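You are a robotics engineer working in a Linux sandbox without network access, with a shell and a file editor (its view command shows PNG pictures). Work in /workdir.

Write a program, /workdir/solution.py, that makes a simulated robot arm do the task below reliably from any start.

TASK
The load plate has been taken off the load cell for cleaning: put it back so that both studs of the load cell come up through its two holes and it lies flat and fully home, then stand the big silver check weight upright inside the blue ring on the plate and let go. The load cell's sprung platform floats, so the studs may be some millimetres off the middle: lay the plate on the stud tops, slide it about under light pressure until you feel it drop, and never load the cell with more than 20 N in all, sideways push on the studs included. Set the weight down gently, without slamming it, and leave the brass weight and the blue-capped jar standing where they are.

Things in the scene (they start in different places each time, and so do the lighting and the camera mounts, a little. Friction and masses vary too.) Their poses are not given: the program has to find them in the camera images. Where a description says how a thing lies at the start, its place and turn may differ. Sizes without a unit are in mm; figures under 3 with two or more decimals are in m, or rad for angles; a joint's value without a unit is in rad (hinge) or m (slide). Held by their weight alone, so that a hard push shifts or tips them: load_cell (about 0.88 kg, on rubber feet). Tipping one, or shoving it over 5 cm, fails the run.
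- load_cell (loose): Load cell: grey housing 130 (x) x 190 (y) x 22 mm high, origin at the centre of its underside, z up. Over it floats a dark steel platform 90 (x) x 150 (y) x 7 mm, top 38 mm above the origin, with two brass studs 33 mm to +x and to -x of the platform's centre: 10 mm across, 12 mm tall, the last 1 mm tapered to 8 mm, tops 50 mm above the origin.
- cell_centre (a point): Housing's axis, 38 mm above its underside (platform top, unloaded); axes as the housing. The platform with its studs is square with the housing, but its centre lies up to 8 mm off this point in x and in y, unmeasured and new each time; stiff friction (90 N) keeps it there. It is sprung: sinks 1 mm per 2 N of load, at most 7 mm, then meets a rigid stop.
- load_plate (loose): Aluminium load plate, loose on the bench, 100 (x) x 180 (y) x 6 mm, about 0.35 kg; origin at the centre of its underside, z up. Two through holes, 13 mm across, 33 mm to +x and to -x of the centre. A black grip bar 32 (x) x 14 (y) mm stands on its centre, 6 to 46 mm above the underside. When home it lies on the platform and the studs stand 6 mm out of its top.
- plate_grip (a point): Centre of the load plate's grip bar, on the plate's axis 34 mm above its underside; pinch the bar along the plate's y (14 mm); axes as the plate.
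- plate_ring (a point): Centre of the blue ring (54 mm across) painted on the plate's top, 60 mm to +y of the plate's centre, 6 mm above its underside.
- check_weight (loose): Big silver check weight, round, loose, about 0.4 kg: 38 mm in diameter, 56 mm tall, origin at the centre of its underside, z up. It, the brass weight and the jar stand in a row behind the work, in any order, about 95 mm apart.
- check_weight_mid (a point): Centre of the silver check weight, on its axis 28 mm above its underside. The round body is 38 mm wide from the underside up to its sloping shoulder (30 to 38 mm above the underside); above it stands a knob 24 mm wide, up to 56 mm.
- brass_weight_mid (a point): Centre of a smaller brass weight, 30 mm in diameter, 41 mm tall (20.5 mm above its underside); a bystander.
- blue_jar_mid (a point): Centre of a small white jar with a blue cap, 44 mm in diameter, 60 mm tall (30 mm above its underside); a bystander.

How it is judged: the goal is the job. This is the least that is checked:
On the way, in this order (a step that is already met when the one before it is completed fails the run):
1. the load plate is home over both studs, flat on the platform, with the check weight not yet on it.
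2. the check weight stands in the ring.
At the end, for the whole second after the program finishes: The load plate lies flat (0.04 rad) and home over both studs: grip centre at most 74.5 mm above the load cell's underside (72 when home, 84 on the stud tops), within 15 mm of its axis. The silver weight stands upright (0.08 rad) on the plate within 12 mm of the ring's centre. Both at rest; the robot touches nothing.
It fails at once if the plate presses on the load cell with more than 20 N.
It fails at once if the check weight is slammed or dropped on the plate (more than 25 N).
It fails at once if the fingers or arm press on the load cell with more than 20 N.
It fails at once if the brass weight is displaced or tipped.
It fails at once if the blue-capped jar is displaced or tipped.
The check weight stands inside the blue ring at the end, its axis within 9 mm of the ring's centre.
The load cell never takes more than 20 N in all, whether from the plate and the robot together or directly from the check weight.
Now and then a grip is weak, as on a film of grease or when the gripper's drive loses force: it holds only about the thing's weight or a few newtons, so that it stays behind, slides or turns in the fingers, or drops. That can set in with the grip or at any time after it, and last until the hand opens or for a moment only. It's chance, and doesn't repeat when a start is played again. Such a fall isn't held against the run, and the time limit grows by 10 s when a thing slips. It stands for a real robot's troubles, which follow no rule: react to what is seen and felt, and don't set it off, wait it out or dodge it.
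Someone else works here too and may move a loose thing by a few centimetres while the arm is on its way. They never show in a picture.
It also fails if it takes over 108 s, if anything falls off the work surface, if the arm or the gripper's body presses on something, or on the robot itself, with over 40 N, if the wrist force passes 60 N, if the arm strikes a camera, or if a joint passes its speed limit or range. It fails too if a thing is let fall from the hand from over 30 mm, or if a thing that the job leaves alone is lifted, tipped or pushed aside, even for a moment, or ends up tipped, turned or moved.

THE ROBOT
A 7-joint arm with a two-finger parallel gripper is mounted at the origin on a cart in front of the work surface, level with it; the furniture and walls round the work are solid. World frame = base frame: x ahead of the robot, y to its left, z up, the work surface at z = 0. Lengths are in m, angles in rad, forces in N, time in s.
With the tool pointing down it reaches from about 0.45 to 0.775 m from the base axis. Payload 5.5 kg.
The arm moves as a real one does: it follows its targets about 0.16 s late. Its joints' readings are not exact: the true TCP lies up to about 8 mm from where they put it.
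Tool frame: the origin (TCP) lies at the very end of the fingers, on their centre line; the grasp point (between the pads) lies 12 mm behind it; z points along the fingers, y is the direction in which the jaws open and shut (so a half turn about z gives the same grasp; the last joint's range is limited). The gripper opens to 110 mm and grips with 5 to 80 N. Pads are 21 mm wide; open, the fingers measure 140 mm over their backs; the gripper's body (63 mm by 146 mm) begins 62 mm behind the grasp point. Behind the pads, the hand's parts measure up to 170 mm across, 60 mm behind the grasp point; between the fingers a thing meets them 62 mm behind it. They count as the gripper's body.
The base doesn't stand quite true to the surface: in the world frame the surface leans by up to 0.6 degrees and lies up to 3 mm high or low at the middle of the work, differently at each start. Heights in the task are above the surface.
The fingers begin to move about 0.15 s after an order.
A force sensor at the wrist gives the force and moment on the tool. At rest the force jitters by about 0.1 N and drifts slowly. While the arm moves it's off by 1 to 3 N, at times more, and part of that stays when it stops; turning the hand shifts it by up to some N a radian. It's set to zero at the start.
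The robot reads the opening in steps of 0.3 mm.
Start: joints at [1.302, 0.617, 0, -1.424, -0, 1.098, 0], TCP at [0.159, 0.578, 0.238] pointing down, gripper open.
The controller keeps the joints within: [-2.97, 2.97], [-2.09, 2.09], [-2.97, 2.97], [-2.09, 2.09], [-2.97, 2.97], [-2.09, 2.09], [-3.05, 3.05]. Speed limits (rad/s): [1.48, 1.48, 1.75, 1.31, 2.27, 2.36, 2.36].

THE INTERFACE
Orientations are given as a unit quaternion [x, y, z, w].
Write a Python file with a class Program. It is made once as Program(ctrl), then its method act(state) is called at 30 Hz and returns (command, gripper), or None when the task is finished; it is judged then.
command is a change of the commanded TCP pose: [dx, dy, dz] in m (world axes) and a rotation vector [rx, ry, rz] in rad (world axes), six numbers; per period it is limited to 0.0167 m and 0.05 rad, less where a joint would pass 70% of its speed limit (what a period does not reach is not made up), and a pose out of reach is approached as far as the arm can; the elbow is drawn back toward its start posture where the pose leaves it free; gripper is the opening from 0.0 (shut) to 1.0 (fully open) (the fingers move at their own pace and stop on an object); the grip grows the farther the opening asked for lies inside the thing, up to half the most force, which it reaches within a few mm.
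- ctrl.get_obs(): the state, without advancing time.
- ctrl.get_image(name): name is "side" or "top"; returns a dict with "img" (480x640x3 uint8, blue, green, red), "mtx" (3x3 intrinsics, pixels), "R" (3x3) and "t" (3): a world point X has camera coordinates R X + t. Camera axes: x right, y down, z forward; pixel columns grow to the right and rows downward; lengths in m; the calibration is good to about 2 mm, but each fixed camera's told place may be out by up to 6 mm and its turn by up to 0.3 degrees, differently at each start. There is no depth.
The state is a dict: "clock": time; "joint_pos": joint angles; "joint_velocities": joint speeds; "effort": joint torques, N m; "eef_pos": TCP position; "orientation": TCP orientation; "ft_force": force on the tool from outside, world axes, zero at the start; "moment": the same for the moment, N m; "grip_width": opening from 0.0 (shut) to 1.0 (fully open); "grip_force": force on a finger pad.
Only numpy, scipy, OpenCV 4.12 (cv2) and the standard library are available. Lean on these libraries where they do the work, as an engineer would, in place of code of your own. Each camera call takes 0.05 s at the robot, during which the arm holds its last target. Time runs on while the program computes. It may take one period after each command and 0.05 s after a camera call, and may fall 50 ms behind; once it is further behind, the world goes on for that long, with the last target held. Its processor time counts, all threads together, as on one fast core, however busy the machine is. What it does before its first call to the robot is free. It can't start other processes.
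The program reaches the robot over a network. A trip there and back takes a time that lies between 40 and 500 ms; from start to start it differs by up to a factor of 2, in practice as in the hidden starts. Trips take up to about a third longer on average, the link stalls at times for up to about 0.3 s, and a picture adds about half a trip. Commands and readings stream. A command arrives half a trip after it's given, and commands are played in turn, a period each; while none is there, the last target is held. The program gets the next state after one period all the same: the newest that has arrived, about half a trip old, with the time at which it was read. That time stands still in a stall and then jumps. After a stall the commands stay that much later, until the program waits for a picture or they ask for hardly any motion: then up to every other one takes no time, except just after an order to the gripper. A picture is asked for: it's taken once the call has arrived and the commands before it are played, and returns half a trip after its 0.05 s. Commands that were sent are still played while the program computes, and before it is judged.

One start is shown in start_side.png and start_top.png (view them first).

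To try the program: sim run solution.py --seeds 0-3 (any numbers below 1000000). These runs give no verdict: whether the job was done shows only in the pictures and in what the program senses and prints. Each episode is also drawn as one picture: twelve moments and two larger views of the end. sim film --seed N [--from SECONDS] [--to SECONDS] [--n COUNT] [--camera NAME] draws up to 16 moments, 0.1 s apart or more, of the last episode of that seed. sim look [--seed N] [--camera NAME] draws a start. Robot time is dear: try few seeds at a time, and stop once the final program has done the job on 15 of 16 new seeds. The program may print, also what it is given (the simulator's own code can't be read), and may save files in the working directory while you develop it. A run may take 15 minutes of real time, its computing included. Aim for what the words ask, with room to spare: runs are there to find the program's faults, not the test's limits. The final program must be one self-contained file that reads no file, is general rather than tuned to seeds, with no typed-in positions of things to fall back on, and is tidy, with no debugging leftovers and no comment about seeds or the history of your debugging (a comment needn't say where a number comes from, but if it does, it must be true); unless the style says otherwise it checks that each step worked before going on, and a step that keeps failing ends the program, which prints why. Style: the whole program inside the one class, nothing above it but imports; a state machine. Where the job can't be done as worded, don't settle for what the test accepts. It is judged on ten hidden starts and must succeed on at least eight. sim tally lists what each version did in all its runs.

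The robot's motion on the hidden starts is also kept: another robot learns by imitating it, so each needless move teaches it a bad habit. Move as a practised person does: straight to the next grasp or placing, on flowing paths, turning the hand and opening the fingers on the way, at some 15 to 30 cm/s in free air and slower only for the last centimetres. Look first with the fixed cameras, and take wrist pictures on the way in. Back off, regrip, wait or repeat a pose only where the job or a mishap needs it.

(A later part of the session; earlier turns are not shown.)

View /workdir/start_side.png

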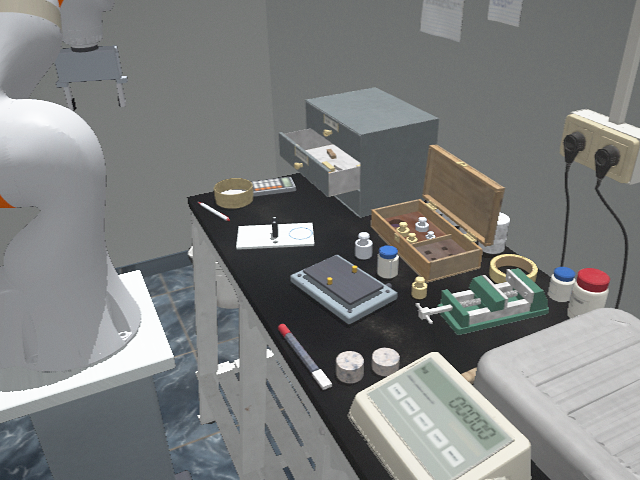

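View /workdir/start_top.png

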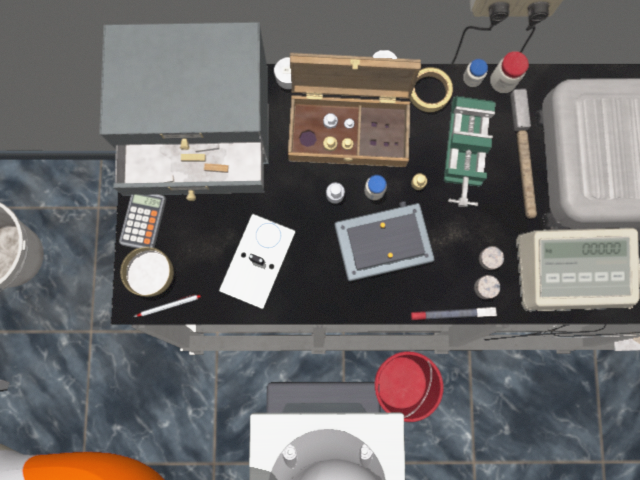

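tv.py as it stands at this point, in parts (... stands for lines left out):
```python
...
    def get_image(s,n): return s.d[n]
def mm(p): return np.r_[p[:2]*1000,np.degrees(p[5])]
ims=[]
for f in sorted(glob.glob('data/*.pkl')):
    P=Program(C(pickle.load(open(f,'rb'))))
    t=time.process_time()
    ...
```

```bash
cd /workdir; cat > solution.py <<'E'
import itertools
from collections import Counter
from types import SimpleNamespace

import cv2
import numpy as np
from scipy.optimize import least_squares
from scipy.spatial.transform import Rotation


class Program:
    """Puts the load plate back on the load cell and stands the check weight in its ring.

    A state machine: each state is a generator that yields one command per period and returns the
    name of the next state, or None to end. A thing's pose is [x, y, z, roll, pitch, yaw] at the
    centre of its underside, as the cameras see it; adding `bias` gives the arm's own coordinates.
    """

    DT = 1 / 30
    UP = np.array([0., 0., 1.])
    SPEED, ACCEL, TURN_RATE = .30, 1.0, 1.3     # peaks in free air
    FULL_OPENING, PAD = .110, .012
    SPRING = 2000.                              # of the cell's platform, N/m
    PLATFORM, STUD_TOP, HOME = .038, .050, .0363    # HOME: the platform, sunk under the plate
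    RING = np.array([0, .060, .006])            # on the plate
    BAR_GRIP, WEIGHT_GRIP = .034, .025          # grasp points above the undersides
    CARRY = .070                                # an underside in transit clears the studs and the jar
    GAP = .012                                  # left under a thing before it is lowered by feel
    MAX_TRIES = 4

    def __init__(self, ctrl):
        self.ctrl = ctrl
        body = self.lathe((.019, .001), (.019, .030), (.012, .036))
        knob = self.lathe((.012, .047), (.012, .053), (.009, .056))
        # Convex parts from back to front: +1 is brighter than its background, -1 darker, 0 only hides.
        self.models = {
            "plate": [(self.box(.100, .180, 0, .006), 1), (self.box(.100, .180, .006, .006), 1),
                      (self.box(.032, .014, .006, .046), -1)],
            "cell": [(np.vstack([self.box(.130, .190, .006, .020), self.box(.126, .186, .003, .022)]), 1),
                     (self.box(.106, .166, .031, .038), 0)],
            "weight": [(body, 1), (knob, 1)],
            "weight on plate": [(body, 1), (knob, 1)],
        }
        self.either_contrast = {"hand", "weight on plate"}
        self.shift = {"top": np.zeros(3), "side": np.zeros(3)}
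        self.bias, self.bias_cov = np.zeros(3), np.diag([.005, .005, .004]) ** 2
        self.plate = self.weight = self.studs = self.ring = None
        self.seen = {}                          # each thing's last (pose, match) in the side camera
        self.top = self.things = self.furniture = None
        self.grasp = self.stud_level = None
        self.state = self.pos = self.rot = None
        self.opening, self.tare = self.FULL_OPENING, np.zeros(3)
        self.tries = Counter()
        self.states = {state.__name__: state for state in (
            self.survey, self.reach_plate, self.grip_plate, self.carry_plate, self.aim_plate,
            self.lay_plate, self.slide_plate, self.reach_weight, self.grip_weight,
            self.carry_weight, self.set_weight, self.verify, self.withdraw)}
        self.routine = self.survey()

    def act(self, state):
        self.state = state
        if self.pos is None:
            self.pos, self.rot = self.tcp, Rotation.from_quat(state["orientation"])
        while True:
            try:
                return next(self.routine)
            except StopIteration as done:
                if done.value is None:
                    return None
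                self.routine = self.states[done.value]()

    def retry(self, why, state):
        """The state to go on with after a mishap, or None if that mishap keeps coming back."""
        self.tries[why] += 1
        if self.tries[why] >= self.MAX_TRIES:
            print(f"Giving up: {why} ({self.MAX_TRIES} times).")
            return None
        print(f"{self.state['clock']:.1f} s: {why}.")
        return state

    # ------------------------------------------------------------------ states

    def survey(self):
        """With the arm out of the way, find everything in both cameras and see what is left to do."""
        top, side = self.look("top"), self.look("side")
        found = self.align_cameras(top, side) if self.studs is None else self.follow_cell(side) is not None
        self.plate = self.find_plate(top, side) if found else None
        home = self.plate is not None and self.is_home(self.plate)
        self.weight = self.find_weight(top, side, home) if self.plate is not None else None
        self.note("survey", self.studs, self.plate, self.weight, home)
        if self.weight is None:
            missing = "load cell" if not found else "plate" if self.plate is None else "check weight"
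            yield from self.hold(.5)
            return self.retry(f"the {missing} is not to be seen", "survey")
        self.map_clutter(top)
        for kind, pose in (("plate", self.plate), (self.weight_kind(), self.weight)):
            self.seen[kind] = self.track(kind, pose, [side], .012)
        self.note("resid", self.seen["plate"][0] - self.plate)
        if not home:
            return "reach_plate"
        self.ring = self.place(self.plate, self.RING)
        return None if self.in_ring(self.weight) else "reach_weight"

    def reach_plate(self):
        """Fly to just short of the grip bar and make sure that the plate is still there."""
        self.grasp = self.plan_plate_grasp()
        if self.grasp is None:
            print("Giving up: the plate's grip bar is out of reach.")
            return None
        yield from self.approach(.050)
        view = self.look("side")
        self.sight_hand(view, still=False)
        self.follow_cell(view)
        moved = self.recheck("plate", view)
        if moved is None:
            return self.retry("the plate is gone from its place", "withdraw")
        if moved.any():
            self.plate = self.plate + moved
            if np.linalg.norm(moved[:2]) > .008 or abs(moved[5]) > .1:
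                return self.retry("the plate has moved", "reach_plate")
            self.grasp.point = self.grasp.point + moved[:3]
        return "grip_plate"

    def grip_plate(self):
        fault = yield from self.grip(self.plate)
        if fault:
            return self.retry(f"the grip on the plate {fault}", "reach_plate" if fault == "missed" else "grip_plate")
        return "carry_plate"

    def carry_plate(self):
        goal = self.over_studs()
        droop = .1 * np.linalg.norm(self.plate[3:5])
        lift = max(self.CARRY - self.plate[2], .02) + droop
        if (yield from self.glide(*self.hand_for(goal), lift=lift, landing=(self.CARRY - goal[2]) * self.UP,
                                  abort=self.lost_grip)):
            return "aim_plate"
        yield from self.release()
        nearby = np.linalg.norm(self.pos[:2] - self.plate[:2]) < .1 and self.plate[2] == 0
        return self.retry("the plate slipped out", "reach_plate" if nearby else "withdraw")

    def aim_plate(self):
        """Over the cell, see how the plate sits in the hand and bring its holes over the studs."""
        yield from self.settle(.002)
        view = self.look("side")
        self.tare = self.force + self.tare
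        pose = None if self.lost_grip() else self.sight_held_plate(view)
        if pose is None:
            return self.retry("the plate is not in the hand", "withdraw")
        self.plate = pose
        self.remember_hold(pose)
        self.hide(view, self.place(pose, self.models["plate"][0][0]))
        if self.follow_cell(view) is None:
            return self.retry("the load cell is not under the plate", "aim_plate")
        pos, rot = self.hand_for(self.over_studs())
        self.stud_level = pos[2] - self.GAP
        if np.linalg.norm(pos - self.pos) > .015 or pose[4]:
            yield from self.glide(pos, rot, lift=max(0., pos[2] - self.pos[2]))
            return self.retry("the plate is well off the studs", "aim_plate")
        yield from self.glide(pos - .004 * self.UP, rot)
        return "lay_plate"

    def lay_plate(self):
        """Lower the plate until it bears, on the stud tops or home, and let go if it is home."""
        yield from self.press(5.5, .032)
        view = self.look("side")
        if self.lost_grip():
            return self.retry("the plate slipped out", "withdraw")
        sunk = np.clip(self.force[2] / self.SPRING, 0, .007)
        guess = np.r_[self.studs[:2], self.PLATFORM - sunk, 0, 0, self.plate[5]]
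        pose, match = self.track("plate", guess, [view], .006)
        felt_home = self.surface() < self.stud_level - .007
        self.note("contact", self.surface() - self.stud_level, pose - guess, match, self.studs_show(view), self.force)
        if match > .45 and self.is_home(pose) and (felt_home or self.studs_show(view)):
            self.sight_hand(view, still=True)
            jaws = self.rot.apply([0, 1, 0])
            self.update_bias(jaws, self.tcp - self.place(pose, self.BAR_GRIP * self.UP), .001)
            self.plate = np.r_[pose[:2], self.HOME, pose[3:]]
            self.seen["plate"] = self.plate, match
            self.ring = self.place(self.plate, self.RING)
            yield from self.release()
            return "reach_weight"
        guess[2] = self.STUD_TOP - sunk
        self.plate, match = self.track("plate", guess, [view], .027, np.radians([-2, 0, 2]))
        self.note("on tops", self.plate - guess, match)
        self.hide(view, self.place(self.plate, self.models["plate"][0][0]))
        self.follow_cell(view)
        self.tries["slides"] += 1
        if match < .45 or self.tries["slides"] > 3:
            self.tries["slides"] = 0
            yield from self.glide(self.pos + .025 * self.UP, self.rot)
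            return self.retry("the plate does not drop over the studs", "aim_plate")
        return "slide_plate"

    def slide_plate(self):
        """Slide on the stud tops to where the holes should meet them, then round it, until the plate drops."""
        level = self.surface()
        centre = self.pos[:2] + self.studs[:2] - self.plate[:2]
        twist = np.clip(self.wrap(self.seen["cell"][0][5] - self.plate[5], np.pi), -.06, .06)
        rot = Rotation.from_rotvec(twist * self.UP) * self.rot

        def caught():
            return self.surface() < level - .0015 or np.linalg.norm(self.force[:2]) > 6 or self.lost_grip()

        turn = np.arange(np.pi, 5 * np.pi, .3)
        spiral = centre + .0005 * turn[:, None] * np.c_[np.cos(turn), np.sin(turn)]
        yield from self.rub(centre, rot, caught)
        if not (yield from self.hold(.5, caught)):
            for goal in spiral:
                yield from self.rub(goal, rot, caught)
        self.note("slid", self.surface() - level, self.force, self.pos[:2] - centre)
        if self.surface() < level - .0015:
            self.stud_level = level
        return "lay_plate"

    def reach_weight(self):
        """Fly to just short of the weight and make sure that it is still there."""
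        self.grasp = self.plan_weight_grasp()
        if self.grasp is None:
            print("Giving up: the check weight is out of reach.")
            return None
        yield from self.approach(.065)
        view = self.look("side")
        self.sight_hand(view, still=False)
        if not self.follow_ring(view):
            return self.retry("the plate is no longer home", "withdraw")
        moved = self.recheck(self.weight_kind(), view)
        if moved is None:
            return self.retry("the weight is gone from its place", "withdraw")
        if moved.any():
            self.weight = self.weight + moved
            if np.linalg.norm(moved[:2]) > .008 or abs(moved[5]) > .1:
                return self.retry("the weight has moved", "reach_weight")
            self.grasp.point = self.grasp.point + moved[:3]
        return "grip_weight"

    def grip_weight(self):
        fault = yield from self.grip(self.weight)
        if fault:
            return self.retry(f"the grip on the weight {fault}", "reach_weight" if fault == "missed" else "grip_weight")
        return "carry_weight"

    def carry_weight(self):
        goal = self.over_ring()
        start = self.held_pose()
        way = np.linspace(start[:2], goal[:2], 20)
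        over_bar = np.linalg.norm(way - self.plate[:2], axis=1).min() < .052
        height = self.CARRY + (.026 if over_bar or self.weight[4] else .005)
        if (yield from self.glide(*self.hand_for(goal), lift=max(0., height - start[2]),
                                  landing=(height - goal[2]) * self.UP, abort=self.lost_grip)):
            return "set_weight"
        yield from self.hold(.5)
        if self.width > .015 and not self.weight[4]:
            self.grasp.width = self.width
            self.grasp.offset = self.grasp.offset + (0, 0, .035)
            return self.retry("the weight slid down and hangs by its knob", "carry_weight")
        yield from self.release()
        nearby = np.linalg.norm(self.pos[:2] - self.weight[:2]) < .07 and self.weight[2] == 0
        return self.retry("the weight slipped out", "reach_weight" if nearby else "withdraw")

    def set_weight(self):
        """Check the ring's place, lower the weight until the plate bears it, and let go."""
        yield from self.settle(.002)
        view = self.look("side")
        self.tare = self.force + self.tare
        if self.width < .015:
            return self.retry("the weight slipped out", "withdraw")
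        self.hide(view, self.place(self.held_pose(), self.lathe((.021, -.005), (.021, .056))))
        self.follow_ring(view)
        pos, rot = self.hand_for(self.over_ring())
        if np.linalg.norm(pos[:2] - self.pos[:2]) > .002:
            yield from self.glide(pos, rot)
        touched = yield from self.press(4.5, self.GAP + (.035 if self.width < .03 else .012))
        self.note("set", touched, self.surface() - pos[2], self.force)
        yield from self.release()
        yield from self.glide(self.pos + self.rot.apply([0, 0, -.080]), self.rot)
        return "verify"

    def verify(self):
        yield from self.settle(.01)
        view = self.look("side")
        guess = np.r_[self.ring - .002 * self.UP, 0, 0, 0]
        self.weight, match = self.seen["weight on plate"] = self.track("weight on plate", guess, [view], .021)
        self.note("final", self.weight - guess, match)
        if match < .3:
            return self.retry("the weight is not to be seen in the ring", "withdraw")
        if not self.in_ring(self.weight):
            return self.retry("the weight stands off the ring's centre", "reach_weight")
        return None

    def withdraw(self):
        """Let go and take the arm out of both cameras' way."""
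        yield from self.release()
        yield from self.glide(np.array([.33, .40, .21]), self.hand(.5), lift=max(0., .19 - self.pos[2]))
        yield from self.settle(.01)
        return "survey"

    def note(self, *a):
        pass

    # ------------------------------------------------------------------ goals

    def over_studs(self):
        return np.r_[self.studs[:2], self.STUD_TOP + self.GAP, 0, 0, self.seen["cell"][0][5] + self.grasp.end_yaw]

    def over_ring(self):
        return np.r_[self.ring + self.GAP * self.UP, 0, 0, self.grasp.end_yaw]

    def is_home(self, plate):
        return (np.linalg.norm(plate[:2] - self.studs[:2]) < .0045 and abs(plate[2] - self.HOME) < .0055
                and not plate[3:5].any() and abs(self.wrap(plate[5] - self.seen["cell"][0][5], np.pi)) < .08)

    def in_ring(self, weight):
        return np.linalg.norm(weight[:2] - self.ring[:2]) < .0065 and not weight[4]

    def weight_kind(self):
        return "weight on plate" if self.weight[2] > .03 else "weight"

    # ------------------------------------------------------------------ sensing and moving

    @property
    def tcp(self):
        return np.array(self.state["eef_pos"], float)

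    @property
    def force(self):
        return np.array(self.state["ft_force"], float) - self.tare

    @property
    def width(self):
        return self.state["grip_width"] * self.FULL_OPENING

    def command(self, pos, rot=None):
        rot = self.rot if rot is None else rot
        change = np.r_[pos - self.pos, (rot * self.rot.inv()).as_rotvec()]
        self.pos, self.rot = np.array(pos), rot
        return change, self.opening / self.FULL_OPENING

    def hold(self, seconds, until=lambda: False):
        for _ in range(round(seconds / self.DT)):
            if until():
                return True
            yield self.command(self.pos)
        return until()

    def settle(self, within):
        """Wait for the arm to catch up; if it has stopped short, take up the target that it really has."""
        if not (yield from self.hold(1.5, lambda: np.linalg.norm(self.tcp - self.pos) < within)):
            goal, rot = self.pos, self.rot
            self.pos, self.rot = self.tcp, Rotation.from_quat(self.state["orientation"])
            self.note("SHORT", goal - self.pos)
            yield from self.glide(goal, rot)
            yield from self.hold(.5)

    @staticmethod
    def hand(yaw, tilt=0., roll=0.):
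        """Tool orientation: pointing down, jaws across the yaw, tilted about the jaws' axis."""
        return Rotation.from_euler("ZYX", [yaw, tilt, roll]) * Rotation.from_rotvec([0, np.pi, 0])

    def hand_angles(self, pos, rot):
        """Inverse of hand(), with the yaw unwrapped as the last joint's range demands."""
        yaw, tilt, roll = (rot * self.hand(0).inv()).as_euler("ZYX")
        bearing = np.arctan2(pos[1], pos[0])
        return np.array([bearing + self.wrap(yaw - bearing), tilt, roll])

    def glide(self, goal, rot, lift=0., landing=np.zeros(3), abort=lambda: False):
        """One flowing move of overlapping legs: a lift, a turning traverse, a landing. False if aborted."""
        start, angles = self.pos, self.hand_angles(self.pos, self.rot)
        turn = self.hand_angles(goal, rot) - angles
        legs = np.array([lift * self.UP, goal + landing - start - lift * self.UP, -landing])
        lengths = np.linalg.norm(legs, axis=1)
        spans = np.maximum(1.5 * lengths / self.SPEED, np.sqrt(6 * lengths / self.ACCEL)) + 1e-6
        spans[1] = max(spans[1], 1.5 * (abs(turn[0]) + 2 * np.linalg.norm(turn[1:])) / self.TURN_RATE)
        begins = np.array([0, .6 * spans[0], 0])
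        begins[2] = begins[1] + spans[1] - min(.55 * spans[2], .5 * spans[1])
        end, time, braking = (begins + spans).max(), 0., 0
        while time < end and braking < 5:
            braking += bool(braking or abort())
            time += (1 - braking / 6) * self.DT
            phase = np.clip((time - begins) / spans, 0, 1)
            share = phase ** 2 * (3 - 2 * phase)
            yield self.command(start + share @ legs, self.hand(*(angles + share[1] * turn)))
        return not braking

    def approach(self, standoff):
        """Fly to a stop short of the planned grasp, over whatever lies on the way, setting the fingers."""
        self.opening = self.grasp.opening
        back = self.grasp.rot.apply(-self.UP)
        goal = self.grasp.point + self.bias + (standoff - self.PAD) * back
        if self.pos[2] > .19:
            way = np.linspace(self.pos, goal, 30) * (1, 1, 0) + .15 * self.UP
            height = .18 if self.room(self.furniture, way) < .06 else .13
        elif np.linalg.norm(goal[:2] - self.pos[:2]) > .07:
            height = .105
        else:
            height = 0.
        height = max(height, goal[2])
        yield from self.glide(goal, self.grasp.rot, lift=max(0., height - self.pos[2]),
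                              landing=back * (height - goal[2]))

    def grip(self, pose):
        """Close on the thing at this pose; returns what went wrong, if anything did."""
        grasp = self.grasp
        yield from self.glide(grasp.point + self.bias + grasp.rot.apply(self.PAD * self.UP), grasp.rot)
        yield from self.settle(.004)
        self.opening = 0.
        yield from self.hold(1.2, lambda: self.state["grip_force"] > 25)
        on_it, firm = abs(self.width - grasp.width) < .004, self.state["grip_force"] > 25
        self.note("grip", self.width, self.state["grip_force"], self.bias)
        if on_it and firm:
            grasp.width = self.width
            self.remember_hold(pose)
            return None
        yield from self.release()
        return "is weak" if on_it else "missed"

    def lost_grip(self):
        return self.width < self.grasp.width - .005

    def release(self):
        wide_enough = min(self.grasp.opening - .002, self.width + .005) if self.grasp.width else 0
        self.opening = self.grasp.opening
        yield from self.hold(1.5, lambda: self.width > wide_enough)

    def remember_hold(self, pose):
        self.grasp.offset = self.rot.inv().apply(pose[:3] + self.bias - self.pos)
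        self.grasp.turn = self.rot.inv() * self.attitude(pose)

    def held_pose(self):
        """Where the thing in the hand should be, going by how it was last known to sit."""
        return np.r_[self.pos + self.rot.apply(self.grasp.offset) - self.bias,
                     (self.rot * self.grasp.turn).as_euler("xyz", degrees=False)]

    def hand_for(self, pose):
        """Where the hand must be for the thing in it to have this pose."""
        rot = self.attitude(pose) * self.grasp.turn.inv()
        return pose[:3] + self.bias - rot.apply(self.grasp.offset), rot

    def surface(self):
        """The hand's height at which the cell's spring would be unloaded."""
        return self.tcp[2] + self.force[2] / self.SPRING

    def bear(self, load):
        """Next target height for pressing on the cell. It is tied to a reading, so no delay can raise the load."""
        step = .03 * self.DT
        return np.clip(self.surface() - load / self.SPRING, self.pos[2] - step, self.pos[2] + step)

    def press(self, load, depth):
        """Go down, giving way sideways, until the cell bears this load. False if it never does."""
        floor = self.pos[2] - depth
        for _ in range(round(7 / self.DT)):
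            if self.force[2] > load:
                return True
            if self.tcp[2] < floor:
                break
            push = self.force[:2]
            excess = push * max(0., 1 - 3 / (np.linalg.norm(push) + 1e-9))
            give = np.clip(excess * 1e-5, -1e-4, 1e-4)
            yield self.command(np.r_[self.pos[:2] + give, self.bear(load + 3)])
        return False

    def rub(self, goal, rot, until):
        """Slide to a place under light pressure, the target never far ahead of the hand."""
        for _ in range(round(12 / self.DT)):
            way, twist = goal - self.pos[:2], (rot * self.rot.inv()).as_rotvec()
            if until() or max(np.linalg.norm(way), .1 * np.linalg.norm(twist)) < 1e-5:
                return
            slack = .0015 - np.linalg.norm(self.pos[:2] - self.tcp[:2])
            step = way * min(1, np.clip(slack, 0, .008 * self.DT) / (np.linalg.norm(way) + 1e-9))
            yield self.command(np.r_[self.pos[:2] + step, self.bear(5)],
                               Rotation.from_rotvec(np.clip(twist, -.002, .002)) * self.rot)

    # ------------------------------------------------------------------ choosing grasps

    def map_clutter(self, top):
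        """Mark in the top picture all that stands about, and the bulky grey furniture, which is tall."""
        hsv = cv2.cvtColor(top.img, cv2.COLOR_BGR2HSV)
        things = (hsv[..., 2] > 95).astype(np.uint8)
        self.paint(things, top, self.place(self.plate, self.box(.112, .192, 0, .006)), 0)
        self.paint(things, top, self.place(self.weight, self.lathe((.024, -.004), (.024, .056))), 0)
        self.paint(things, top, self.place(self.seen["cell"][0], self.box(.146, .206, 0, .022)), 0)
        self.paint(things, top, self.box(.8, 1.6, 0, 0), 0)     # the robot's own surroundings
        bulk = cv2.morphologyEx(things & (hsv[..., 1] < 50), cv2.MORPH_OPEN, np.ones((23, 23)))
        self.top, self.things = top, things
        self.furniture = self.distances(things & cv2.dilate(bulk, np.ones((25, 25))))

    def distances(self, mask):
        """Signed distance in metres from what is marked in the top picture."""
        pixel = np.linalg.norm(np.diff(self.unproject(self.top, [(320, 240), (321, 240)], .05), axis=0))
        return pixel * (cv2.distanceTransform(1 - mask, cv2.DIST_L2, 3) - cv2.distanceTransform(mask, cv2.DIST_L2, 3))

    def room(self, distances, points):
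        return self.sample(distances, self.project(self.top, points)[None]).min()

    def crowding(self, pos, rot, opening, clutter):
        """Cost of a hand pose, which grows as the fingers near any thing or the body nears furniture."""
        across = np.outer((-1, 1), (opening / 2, opening / 2 + .015)).ravel()
        fingers = np.array(list(itertools.product((-.011, .011), across, (0, -.02, -.04))))
        body = np.array(list(itertools.product((-.032, 0, .032), np.linspace(-.073, .073, 9), (-.074, -.1, -.125))))
        return sum((max(0., .016 - self.room(distances, rot.apply(points) + pos)) / .006) ** 2
                   for points, distances in ((fingers, clutter), (body, self.furniture)))

    @staticmethod
    def reachable(pos, rot):
        """Whether the arm, elbow up, takes this pose with its joints short of their limits."""
        upper, fore = .42, .40
        wrist = pos - rot.apply([0, 0, .284]) - (0, 0, .36)
        span = np.linalg.norm(wrist)
        if not .414 < span < .80:
            return False
        pitch = np.arccos(wrist[2] / span) + np.arccos((span ** 2 + fore ** 2 - upper ** 2) / (2 * span * fore))
        forearm = Rotation.from_euler("ZY", [np.arctan2(wrist[1], wrist[0]), pitch])
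        _, bend, spin = (forearm.inv() * rot).as_euler("ZYZ")
        return .25 < bend < 2 and abs(spin) < 2.9

    def best_grasp(self, pose, height, options, ends, clutter):
        """Of the options (handicap, hand orientation, width), the roomiest with the least turning.

        `ends` lists the (handicap, pose) in which the thing may be put down.
        """
        point, now = self.place(pose, height * self.UP), self.hand_angles(self.pos, self.rot)
        best, least = None, np.inf
        for handicap, rot, width, opening in options:
            pos = point + rot.apply(self.PAD * self.UP)
            if handicap >= least or not self.reachable(pos, rot):
                continue
            angles = self.hand_angles(pos, rot)
            cost = handicap + self.crowding(pos, rot, opening, clutter) + .5 * np.linalg.norm(angles - now)
            for extra, end in ends if cost < least else ():
                end_rot = self.attitude(end) * self.attitude(pose).inv() * rot
                end_pos = self.place(end, height * self.UP) + end_rot.apply(self.PAD * self.UP)
                total = cost + extra + .6 * np.linalg.norm(self.hand_angles(end_pos, end_rot) - angles)
                if total < least and self.reachable(end_pos, end_rot):
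                    least = total
                    best = SimpleNamespace(point=point, rot=rot, width=width, opening=opening, end_yaw=end[5])
        self.note("grasp", least, best and (self.hand_angles(point, best.rot), best.end_yaw, best.width))
        return best

    def plan_plate_grasp(self):
        """Upright across the bar; tilted, or by the bar's ends, only to keep clear of furniture."""
        options = [(6 * by_ends + 5 * abs(tilt), self.attitude(self.plate) * self.hand(half + by_ends * np.pi / 2, tilt),
                    width, width + .034)
                   for by_ends, width in enumerate((.014, .032))
                   for tilt in np.radians([0, 12, -12, 22, -22, 32, -32]) for half in (0, np.pi)]
        yaw = self.seen["cell"][0][5]
        ends = [(0, np.r_[self.studs[:2], self.PLATFORM, 0, 0, yaw + half]) for half in (0, np.pi)]
        grasp = self.best_grasp(self.plate, self.BAR_GRIP, options, ends, self.distances(self.things))
        if grasp:
            grasp.end_yaw -= yaw
        return grasp

    def plan_weight_grasp(self):
        """From above if the weight stands; if it lies, aslant, so that a quarter turn stands it up."""
        things = self.things.copy()
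        if self.weight_kind() == "weight":
            self.paint(things, self.top, self.place(self.seen["cell"][0], self.box(.130, .196, 0, .022)), 1)
        else:
            self.paint(things, self.top, self.place(self.plate, self.box(.032, .014, .006, .046)), 1)
        if self.weight[4]:
            options = [(0, self.hand(self.weight[5] + half, tilt), .038, .064)
                       for half, tilt in ((0, np.pi / 4), (np.pi, -np.pi / 4))]
            ends = [(0, np.r_[self.ring, 0, 0, yaw]) for yaw in np.radians(np.arange(0, 360, 15))
                    if np.sin(yaw - self.plate[5]) < .1]
        else:
            yaw = self.hand_angles(self.pos, self.rot)[0]
            options = [(0, self.hand(yaw + turn), .038, .064) for turn in np.radians(np.arange(-120, 121, 15))]
            ends = [(0, np.r_[self.ring, 0, 0, self.weight[5]])]
        return self.best_grasp(self.weight, self.WEIGHT_GRIP, options, ends, self.distances(things))

    # ------------------------------------------------------------------ finding things

    @staticmethod
    def in_reach(point):
        return point[0] > .33 and np.hypot(point[0], point[1]) < .80

    def align_cameras(self, top, side):
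        """Find the cell in both cameras and shift them so that they agree on its studs."""
        (_, from_top), (cell, from_side) = self.find_cell(top), self.find_cell(side)
        if from_top is None or from_side is None:
            return False
        gap = from_side - from_top
        depth = np.r_[from_top[:2] - side.eye[:2], 0]
        depth /= np.linalg.norm(depth)
        share = .5 * gap - .3 * depth * (gap @ depth)   # the side camera is poor along its line of sight
        self.shift["top"] += share
        self.shift["side"] += share - gap
        self.studs = from_top + share
        cell[:3] += share - gap
        self.seen["cell"] = self.refine("cell", cell, [side])
        return True

    def find_cell(self, view):
        """The housing's pose and the point midway between the studs."""
        spots = [p for p in self.unproject(view, self.brass_spots(view), .044) if self.in_reach(p)]
        best, best_match = (None, None), .4
        for a, b in itertools.combinations(spots, 2):
            if abs(np.linalg.norm(a - b) - .066) < .005:
                middle, yaw = (a + b) / 2, self.wrap(np.arctan2(a[1] - b[1], a[0] - b[0]), np.pi)
                pose, match = self.track("cell", np.r_[middle[:2], 0, 0, 0, yaw], [view], .012)
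                if match > best_match:
                    best, best_match = (pose, middle), match
        return best

    def brass_spots(self, view):
        """Pixel centres of the small blobs that have the studs' colour."""
        mask = cv2.inRange(cv2.cvtColor(view.img, cv2.COLOR_BGR2HSV), (13, 135, 70), (28, 255, 255))
        _, _, stats, centres = cv2.connectedComponentsWithStats(mask)
        spots = []
        for u, v in np.round(centres[(stats[:, cv2.CC_STAT_AREA] >= 5) & (stats[:, 2:4].max(axis=1) <= 11)]):
            blue, _, red = cv2.split(cv2.getRectSubPix(view.img, (11, 13), (u, v)).astype(np.float32))
            m = cv2.moments(np.clip((red - blue) / (red + 1) - .15, 0, .55) * (red > 60))
            if m["m00"]:
                spots.append((u - 5 + m["m10"] / m["m00"], v - 6 + m["m01"] / m["m00"]))
        return np.reshape(spots, (-1, 2))

    def find_plate(self, top, side):
        """The plate's pose, flat on the bench or, after a fall, anywhere on or against the cell."""
        guesses = []
        for level in (220, 200, 180, 160, 140):
            for contour in cv2.findContours((top.grey > level).astype(np.uint8), cv2.RETR_LIST, cv2.CHAIN_APPROX_SIMPLE)[0]:
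                if len(contour) < 4 or not 2000 < cv2.contourArea(contour) < 6000:
                    continue
                flat = self.unproject(top, contour[:, 0], .006)[:, :2].astype(np.float32)
                centre, size, angle = cv2.minAreaRect(1000 * flat)
                guess = np.r_[np.divide(centre, 1000), 0, 0, 0, np.radians(angle + 90 * (size[0] > size[1]))]
                if (80 < min(size) < 115 and 120 < max(size) < 200 and self.in_reach(guess)
                        and all(np.linalg.norm(guess[:2] - g[:2]) > .01 for g in guesses)):
                    guesses.append(guess)
        if not guesses:
            return None
        pose, match = max((self.track("plate", g, [top], .024) for g in guesses), key=lambda fit: fit[1])
        if min(match, self.track("plate", pose, [side], .012)[1]) < .62:
            ray = (top.eye - pose[:3]) / (top.eye[2] - pose[2])
            offsets = (np.arange(0, .06, .003)[:, None, None] * ray + self.grid(.003, .003)).reshape(-1, 3)
            leans = np.radians(np.arange(-24, 25, 6))
            pose = self.search("plate", pose, [top, side], offsets, list(itertools.product(leans, leans, [0])))
            pose, match = self.refine("plate", pose, [top, side], free=range(6))
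            if np.linalg.norm(pose[3:5]) < .04:
                pose[3:5] = 0
        return self.ring_forward(pose, top) if match > .45 else None

    def ring_forward(self, pose, view):
        """The plate's pose, given a half turn if the blue ring shows on its other end."""
        turned = np.r_[pose[:3], -pose[3:5], self.wrap(pose[5] + np.pi)]

        def blueness(candidate):
            circle = self.place(candidate, self.lathe((.0265, 0)) + self.RING)
            blue, _, red = self.sample(view.img, self.project(view, circle)[None])[0].T.astype(float)
            return np.mean(blue - red)

        return max(pose, turned, key=blueness)

    def find_weight(self, top, side, plate_home):
        """The weight's pose: standing on the bench or, after a fall, also lying or on the plate."""
        white = cv2.inRange(cv2.cvtColor(top.img, cv2.COLOR_BGR2HSV), (0, 0, 110), (180, 45, 255))
        depth = cv2.distanceTransform(white, cv2.DIST_L2, 5)
        cores = (depth >= cv2.dilate(depth, np.ones((15, 15)))) & (depth > 5.5) & (depth < 13)
        centres = cv2.connectedComponentsWithStats(cv2.dilate(cores.astype(np.uint8), None))[3][1:]
        spots = [np.r_[p[:2], 0, 0, 0, 0] for p in self.unproject(top, centres, .028) if self.in_reach(p)]
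        fits = []
        for spot in spots:
            pose = self.search("weight", spot, [top], self.grid(.006, .002))
            match = self.match("weight", pose, top)[0]
            if match > .4:
                seen = self.search("weight", pose, [side], self.grid(.009, .003))
                fits.append(((match + self.match("weight", seen, side)[0]) / 2, "weight", pose))
        if plate_home and max((fit[0] for fit in fits), default=0) < .58:
            on_plate = np.r_[self.plate[:2], self.HOME + .004, 0, 0, 0]
            places = [("weight", spot, .012) for spot in spots] + [("weight on plate", on_plate, .084)]
            for kind, spot, reach in places:
                lying = [spot + (-.022 * np.cos(a), -.022 * np.sin(a), .019, 0, np.pi / 2, a)
                         for a in np.radians(np.arange(0, 360, 20))]
                for guess in [spot] + lying:
                    pose = self.search(kind, guess, [top, side], self.grid(reach, .003))
                    fits.append((np.mean([self.match(kind, pose, v)[0] for v in (top, side)]), kind, pose))
        if not fits:
            return None
        match, kind, pose = max(fits, key=lambda fit: fit[0])
        self.note("weights", [(round(float(f[0]), 2), f[1], f[2]) for f in sorted(fits, key=lambda f: -f[0])[:4]])
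        return self.refine(kind, pose, [top])[0] if match > .4 else None

    # ------------------------------------------------------------------ keeping track of things

    def recheck(self, kind, view):
        """How a thing's pose has changed in the side camera: zeros if not at all, None if it is lost."""
        before, match_before = self.seen[kind]
        pose, match = self.refine(kind, before, [view])
        self.note("recheck", kind, pose - before, match, match_before)
        if match > .72 * match_before and np.linalg.norm(pose[:2] - before[:2]) < .0025:
            return np.zeros(6)
        turns = [0] if self.is_round(kind, before) else np.radians(np.arange(-32, 33, 4))
        pose, match = self.track(kind, before, [view], .069, turns)
        self.note("wide", kind, pose - before, match)
        if match < min(.5, .8 * match_before):
            return None
        if np.linalg.norm(pose[:2] - before[:2]) < .0025 and abs(pose[5] - before[5]) < .02:
            return np.zeros(6)
        self.seen[kind] = pose, match
        return pose - before

    def follow_cell(self, view):
        """Take the studs along if the cell has been moved; returns as recheck() does."""
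        before = self.seen["cell"][0]
        moved = self.recheck("cell", view)
        if moved is not None and moved.any():
            self.studs = self.place(before + moved, self.attitude(before).inv().apply(self.studs - before[:3]))
        return moved

    def follow_ring(self, view):
        """Take the ring along if the cell has been moved under the plate; False if the plate has left it."""
        moved = self.recheck("plate", view)
        if moved is None:
            return False
        if moved.any():
            self.plate = self.plate + moved
            self.ring = self.place(self.plate, self.RING)
            self.hide(view, self.place(self.plate, self.models["plate"][0][0]))
            self.follow_cell(view)
        return self.is_home(self.plate) or self.studs_show(view)

    def studs_show(self, view):
        """Whether a stud is seen standing out of the plate."""
        centre = np.r_[self.studs[:2], self.HOME + .008, 0, 0, self.seen["cell"][0][5]]
        tips = self.project(view, self.place(centre, [(.033, 0, 0), (-.033, 0, 0)]))
        return bool((np.linalg.norm(self.brass_spots(view)[:, None] - tips, axis=2) < 2.5).any())

    def sight_held_plate(self, view):
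        """The plate's pose in the hand, where it may have slid or swung; None if it is not there."""
        expected = self.held_pose()
        expected[3:5] = 0
        pose, match = self.track("plate", expected, [view], .018, np.radians([-2, 0, 2]))
        if match < .6:
            swings = [(0, pitch, 0) for pitch in np.radians(np.arange(-20, 21, 4))]
            pose = self.search("plate", expected, [view], self.grid(.042, .003), swings)
        swung, swung_match = self.refine("plate", pose, [view], free=(0, 1, 4, 5))
        self.note("held", pose - expected, match, swung[4], swung_match)
        if abs(swung[4]) > .05:
            pose, match = swung, swung_match
        elif match < .6:
            pose, match = self.refine("plate", swung * (1, 1, 1, 1, 0, 1), [view])
        # Seen well off the plane between the jaws, the plate has slid: it is elsewhere on that line of sight.
        jaws, ray = self.rot.apply([0, 1, 0]), pose[:3] - view.eye
        aside = (pose[:3] - expected[:3]) @ jaws
        if abs(aside) > .011 and abs(ray @ jaws) > .5 * np.linalg.norm(ray):
            pose[:3] -= ray * aside / (ray @ jaws)
        return pose if match > .45 else None

    def sight_hand(self, view, still):
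        """Correct the arm's coordinates by where the gripper is seen; in motion only sideways."""
        pose = np.r_[self.tcp - self.bias, self.rot.as_euler("xyz")]
        fingers = [(self.box(.022, .012, -.075, 0) + (0, side * (self.width / 2 + .009), 0), 1) for side in (-1, 1)]
        fingers.sort(key=lambda part: -np.linalg.norm(self.place(pose, part[0][0]) - view.eye))
        self.models["hand"] = fingers + [(self.box(.047, .141, -.145, -.075), 1),
                                         (self.lathe((.033, -.145), (.05, -.18), (.05, -.25)), 0)]
        ray = pose[:3] - view.eye
        right = np.cross(ray, self.UP) / np.linalg.norm(ray[:2])
        upward = np.cross(right, ray) / np.linalg.norm(ray)
        bare = SimpleNamespace(**{**vars(view), "clear": np.ones_like(view.clear)})
        offsets = self.grid(.018, .002)[:, :2] @ np.array([right, upward])
        seen, match = self.refine("hand", self.search("hand", pose, [bare], offsets), [bare], free=(0, 2))
        self.note("hand", (self.tcp - seen[:3]) @ right, (self.tcp - seen[:3]) @ upward, match)
        if match > .35:
            self.bias_cov = self.bias_cov + np.eye(3) * .0015 ** 2
            for direction in (right, upward) if still else (right,):
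                self.update_bias(direction, self.tcp - seen[:3], .001)

    def update_bias(self, direction, measured, noise):
        """Kalman step for a measurement of the bias that holds along one direction."""
        gain = self.bias_cov @ direction / (direction @ self.bias_cov @ direction + noise ** 2)
        self.bias = self.bias + gain * (direction @ (measured - self.bias))
        self.bias_cov = self.bias_cov - np.outer(gain, direction @ self.bias_cov)

    # ------------------------------------------------------------------ fitting models to pictures

    def look(self, name):
        """Take a picture, with its edge directions and a mask of what the hand leaves clear."""
        shot = self.ctrl.get_image(name)
        self.state = self.ctrl.get_obs()
        blue, green, red = cv2.split(shot["img"])
        grey = cv2.min(cv2.min(blue, green), red).astype(np.float32)
        soft = cv2.GaussianBlur(grey, (0, 0), 1.0)
        gx, gy = (cv2.Sobel(soft, cv2.CV_32F, *axis, scale=1 / 8) for axis in ((1, 0), (0, 1)))
        size = cv2.magnitude(gx, gy) + 4
        view = SimpleNamespace(img=shot["img"], grey=grey, edges=cv2.merge([gx / size, gy / size]),
                               clear=np.ones_like(grey), P=shot["mtx"] @ np.c_[shot["R"], shot["t"]],
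                               eye=-shot["R"].T @ shot["t"], shift=self.shift[name])
        fingers = [self.box(.024, .015, -.074, 0) + (0, side * (self.width / 2 + .0075), 0) for side in (-1, 1)]
        for part in fingers + [self.box(.054, .146, -.150, -.074), self.lathe((.05, -.17), (.065, -.30))]:
            self.hide(view, self.rot.apply(part) + self.tcp - self.bias)
        return view

    def hide(self, view, points):
        mask = np.zeros(view.clear.shape, np.uint8)
        self.paint(mask, view, points, 1)
        view.clear[cv2.dilate(mask, np.ones((5, 5))) > 0] = 0

    def outline(self, kind, pose, view):
        """Points on a model's visible outline, and image normals that point to the darker side."""
        points, normals = np.empty((0, 3)), np.empty((0, 2))
        for vertices, sign in self.models[kind]:
            pixels = self.project(view, self.place(pose, vertices))
            loop = cv2.convexHull(pixels.astype(np.float32), returnPoints=False).ravel()
            loop = np.append(loop, loop[0])
            sides = np.diff(pixels[loop], axis=0)
            lengths = np.linalg.norm(sides, axis=1) + 1e-9
            outward = sides[:, ::-1] * (1, -1) / lengths[:, None]
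            if len(points):
                earlier = self.project(view, self.place(pose, points))
                beyond = earlier @ outward.T - np.sum(pixels[loop[:-1]] * outward, axis=1)
                visible = beyond.max(axis=1) > 1
                points, normals = points[visible], normals[visible]
            if sign:
                arc = np.r_[0, np.cumsum(lengths)]
                stops = np.arange(1, arc[-1], 1.5 if kind.startswith("weight") else 3.)
                points = np.vstack([points, np.column_stack([np.interp(stops, arc, c) for c in vertices[loop].T])])
                normals = np.vstack([normals, sign * outward[np.searchsorted(arc, stops) - 1]])
        return points, normals

    def match(self, kind, pose, view, offsets=np.zeros((1, 3))):
        """How well the picture's edges bear out the outline (at most 1), for each offset of the pose."""
        points, normals = self.outline(kind, pose, view)
        pixels = self.project(view, offsets[:, None] + self.place(pose, points))
        clear = self.sample(view.clear, pixels)
        agree = -np.einsum("mnk,nk->mn", self.sample(view.edges, pixels), normals)
        agree *= agree if kind in self.either_contrast else np.abs(agree)
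        return (agree * clear).sum(axis=1) / np.maximum(clear.sum(axis=1), len(points) / 2)

    def search(self, kind, guess, views, offsets, turns=((0, 0, 0),)):
        """The best match among the guess's offsets and turns."""
        scores = np.array([sum(self.match(kind, guess + np.r_[0, 0, 0, turn], view, offsets) for view in views)
                           for turn in turns])
        turn, offset = np.unravel_index(scores.argmax(), scores.shape)
        return guess + np.r_[offsets[offset], turns[turn]]

    def refine(self, kind, pose, views, free=(0, 1, 5)):
        """Fit the free components of the pose to sub-pixel edges; returns it and its worst match."""
        pose, free = pose.copy(), [i for i in free if i != 5 or not self.is_round(kind, pose)]
        for window in (2.5, 1.5, 1.25):
            found = [(view, *self.edge_points(kind, pose, view, window)) for view in views]
            if sum(len(points) for _, points, _, _ in found) < 10:
                return pose, 0.

            def misfit(values):
                pose[free] = values
                return np.concatenate([np.sum((self.project(view, self.place(pose, points)) - edges) * normals, axis=1)
                                       for view, points, normals, edges in found])

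            pose[free] = least_squares(misfit, pose[free], loss="soft_l1", f_scale=.3, x_scale="jac",
                                       ftol=1e-3, max_nfev=6).x
        return pose, min(self.match(kind, pose, view)[0] for view in views)

    def edge_points(self, kind, pose, view, window):
        """Outline points that have an edge within the window, their normals, and that edge's pixel."""
        points, normals = self.outline(kind, pose, view)
        pixels = self.project(view, self.place(pose, points))
        steps = np.arange(-window - .5, window + .6, .25)
        profile = self.sample(view.grey, pixels[:, None] + steps[:, None] * normals[:, None])
        fall = profile[:, :-4] - profile[:, 4:]
        if kind in self.either_contrast:
            fall = np.abs(fall)
        peak = fall.max(axis=1)
        crest = np.maximum(fall - .6 * peak[:, None], 1e-6)
        edges = pixels + normals * (crest @ steps[2:-2] / crest.sum(axis=1))[:, None]
        good = (peak > np.maximum(10, fall[:, [0, -1]].max(axis=1))) & (self.sample(view.clear, pixels[None])[0] > .9)
        return points[good], normals[good], edges[good]

    def track(self, kind, guess, views, reach, yaws=(0,)):
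        """The best pose, and its match, at the guess's height and within reach of it."""
        pose = self.search(kind, guess, views, self.grid(reach, .003), [(0, 0, yaw) for yaw in yaws])
        return self.refine(kind, pose, views)

    # ------------------------------------------------------------------ geometry

    @staticmethod
    def is_round(kind, pose):
        return kind.startswith("weight") and not pose[4]

    @staticmethod
    def box(x, y, z0, z1):
        return np.array(list(itertools.product((-x / 2, x / 2), (-y / 2, y / 2), (z0, z1))))

    @staticmethod
    def lathe(*profile):
        turn = np.linspace(0, 2 * np.pi, 24, endpoint=False)
        return np.vstack([np.c_[r * np.cos(turn), r * np.sin(turn), np.full(24, z)] for r, z in profile])

    @staticmethod
    def grid(reach, step):
        span = np.arange(-round(reach / step), round(reach / step) + 1) * step
        return np.stack(np.meshgrid(span, span, [0.]), axis=-1).reshape(-1, 3)

    @staticmethod
    def wrap(angle, period=2 * np.pi):
        return (angle + period / 2) % period - period / 2

    @staticmethod
    def attitude(pose):
        return Rotation.from_euler("xyz", pose[3:])

    def place(self, pose, points):
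        return self.attitude(pose).apply(points) + pose[:3]

    @staticmethod
    def project(view, points):
        q = (points - view.shift) @ view.P[:, :3].T + view.P[:, 3]
        return q[..., :2] / q[..., 2:]

    @staticmethod
    def unproject(view, pixels, z):
        rays = np.c_[pixels, np.ones(len(pixels))] @ np.linalg.inv(view.P[:, :3]).T
        eye = view.eye + view.shift
        return eye + rays * ((z - eye[2]) / rays[:, 2:])

    @staticmethod
    def sample(image, pixels):
        return cv2.remap(image, pixels.astype(np.float32), None, cv2.INTER_LINEAR)

    def paint(self, mask, view, points, value):
        hull = cv2.convexHull(np.round(self.project(view, points)).astype(np.int32))
        cv2.fillConvexPoly(mask, hull, value)
E
cat > tv.py <<'E'
import pickle,glob,cv2,numpy as np,time
from solution import *
np.set_printoptions(precision=3,suppress=True,linewidth=200)
class C:
    def __init__(s,d): s.d=d
    def get_image(s,n): return s.d[n]
    def get_obs(s): return s.d['st']
ims=[]
for f in sorted(glob.glob('data/*.pkl')):
    d=pickle.load(open(f,'rb'));P=Program(C(d));N=[]
    P.note=lambda *a:N.append(a)
    t=time.process_time();P.act(d['st']);t=time.process_time()-t
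    P.plate=np.r_[P.studs[:2],P.HOME,0,0,P.seen['cell'][0][5]+P.grasp.end_yaw];P.ring=P.place(P.plate,P.RING)
    P.pos=P.plate[:3]+[0,0,.02];P.rot=P.hand(P.seen['cell'][0][5]);P.plan_weight_grasp()
    print(f[5:9],'%.2f'%t,*[(round(n[1],1),n[2][0][:2],n[2][2]) if n[0]=='grasp' else n[1][:2] for n in N if n[0] in('grasp','resid')],[w[0] for w in N[0][1]], P.studs[:2]-P.seen['cell'][0][:2])
    im=d['top']['img'].copy();im[P.things>0,1]=255;im[P.furniture<0,2]=255;im[P.furniture<0,1]=0;ims.append(im[100:350,80:560])
cv2.imwrite('z.png',np.vstack([np.hstack(ims[i:i+4]) for i in range(0,16,4)]))
E
python3 tv.py
```

View /workdir/z.png

```text
c0_1 0.40 [ 0.    -0.001] (np.float64(0.9), array([-0.079,  0.   ]), 0.014) (np.float64(0.3), array([-0.305,  0.   ]), 0.038) [0.76, 0.46, 0.4] [-0.003 -0.004]
c10_ 0.37 [-0.001  0.003] (np.float64(0.7), array([-0.123,  0.   ]), 0.014) (np.float64(0.0), array([-0.183,  0.   ]), 0.038) [0.75, 0.43, 0.4] [-0.001 -0.007]
c11_ 0.35 [-0.001  0.001] (np.float64(0.6), array([0.826, 0.   ]), 0.014) (np.float64(0.1), array([-0.071,  0.   ]), 0.038) [0.67, 0.43, 0.4] [-0.006 -0.003]
c12_ 0.37 [-0.002 -0.005] (np.float64(0.8), array([0.101, 0.   ]), 0.014) (np.float64(1.6), array([-1.198,  0.   ]), 0.038) [0.7, 0.43, 0.38] [-0.003 -0.006]
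c13_ 0.39 [0. 0.] (np.float64(1.2), array([1.578, 0.   ]), 0.014) (np.float64(0.8), array([-1.696,  0.   ]), 0.038) [0.73, 0.44, 0.38] [-0.006  0.007]
c14_ 0.41 [ 0.    -0.004] (np.float64(0.6), array([0.214, 0.   ]), 0.014) (np.float64(4.1), array([-0.34,  0.  ]), 0.038) [0.73, 0.45, 0.41] [ 0.001 -0.001]
c15_ 0.45 [0.003 0.001] (np.float64(0.8), array([0.583, 0.   ]), 0.014) (np.float64(0.7), array([1.076, 0.   ]), 0.038) [0.76, 0.44, 0.39] [-0.004 -0.008]
c1_2 0.33 [-0.     0.003] (np.float64(2.2), array([ 0.501, -0.209]), 0.014) (np.float64(3.0), array([0.273, 0.   ]), 0.038) [0.66, 0.43, 0.38] [0.006 0.003]
c2_2 0.40 [0.001 0.002] (np.float64(0.8), array([0.091, 0.   ]), 0.014) (np.float64(0.0), array([-0.208,  0.   ]), 0.038) [0.72, 0.45, 0.4] [0.001 0.002]
c3_1 0.39 [ 0.001 -0.002] (np.float64(2.6), array([1.981, 0.209]), 0.014) (np.float64(0.1), array([0.037, 0.   ]), 0.038) [0.75, 0.42, 0.39] [-0.008 -0.005]
c4_2 0.38 [-0.001  0.001] (np.float64(0.8), array([0.057, 0.   ]), 0.014) (np.float64(0.5), array([0.842, 0.   ]), 0.038) [0.72, 0.44, 0.41] [ 0.002 -0.004]
c5_2 0.42 [-0.     0.007] (np.float64(0.7), array([0.159, 0.   ]), 0.014) (np.float64(11.7), array([0.416, 0.   ]), 0.038) [0.73, 0.44, 0.39] [-0.014 -0.001]
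c6_2 0.35 [0.001 0.003] (np.float64(0.8), array([-0.114,  0.   ]), 0.014) (np.float64(0.0), array([0.062, 0.   ]), 0.038) [0.72, 0.42, 0.36] [-0.    -0.002]
c7_8 0.38 [ 0.001 -0.   ] (np.float64(2.0), array([ 1.283, -0.209]), 0.014) (np.float64(0.0), array([-0.067,  0.   ]), 0.038) [0.73, 0.45, 0.4] [0.002 0.001]
c8_1 0.38 [-0.    -0.003] (np.float64(0.6), array([0.688, 0.   ]), 0.014) (np.float64(0.0), array([0.14, 0.  ]), 0.038) [0.72, 0.43] [ 0.005 -0.003]
c9_2 0.44 [-0.002 -0.001] (np.float64(0.6), array([0.417, 0.   ]), 0.014) (np.float64(0.0), array([0.211, 0.   ]), 0.038) [0.72, 0.42, 0.37] [-0.007 -0.005]
```

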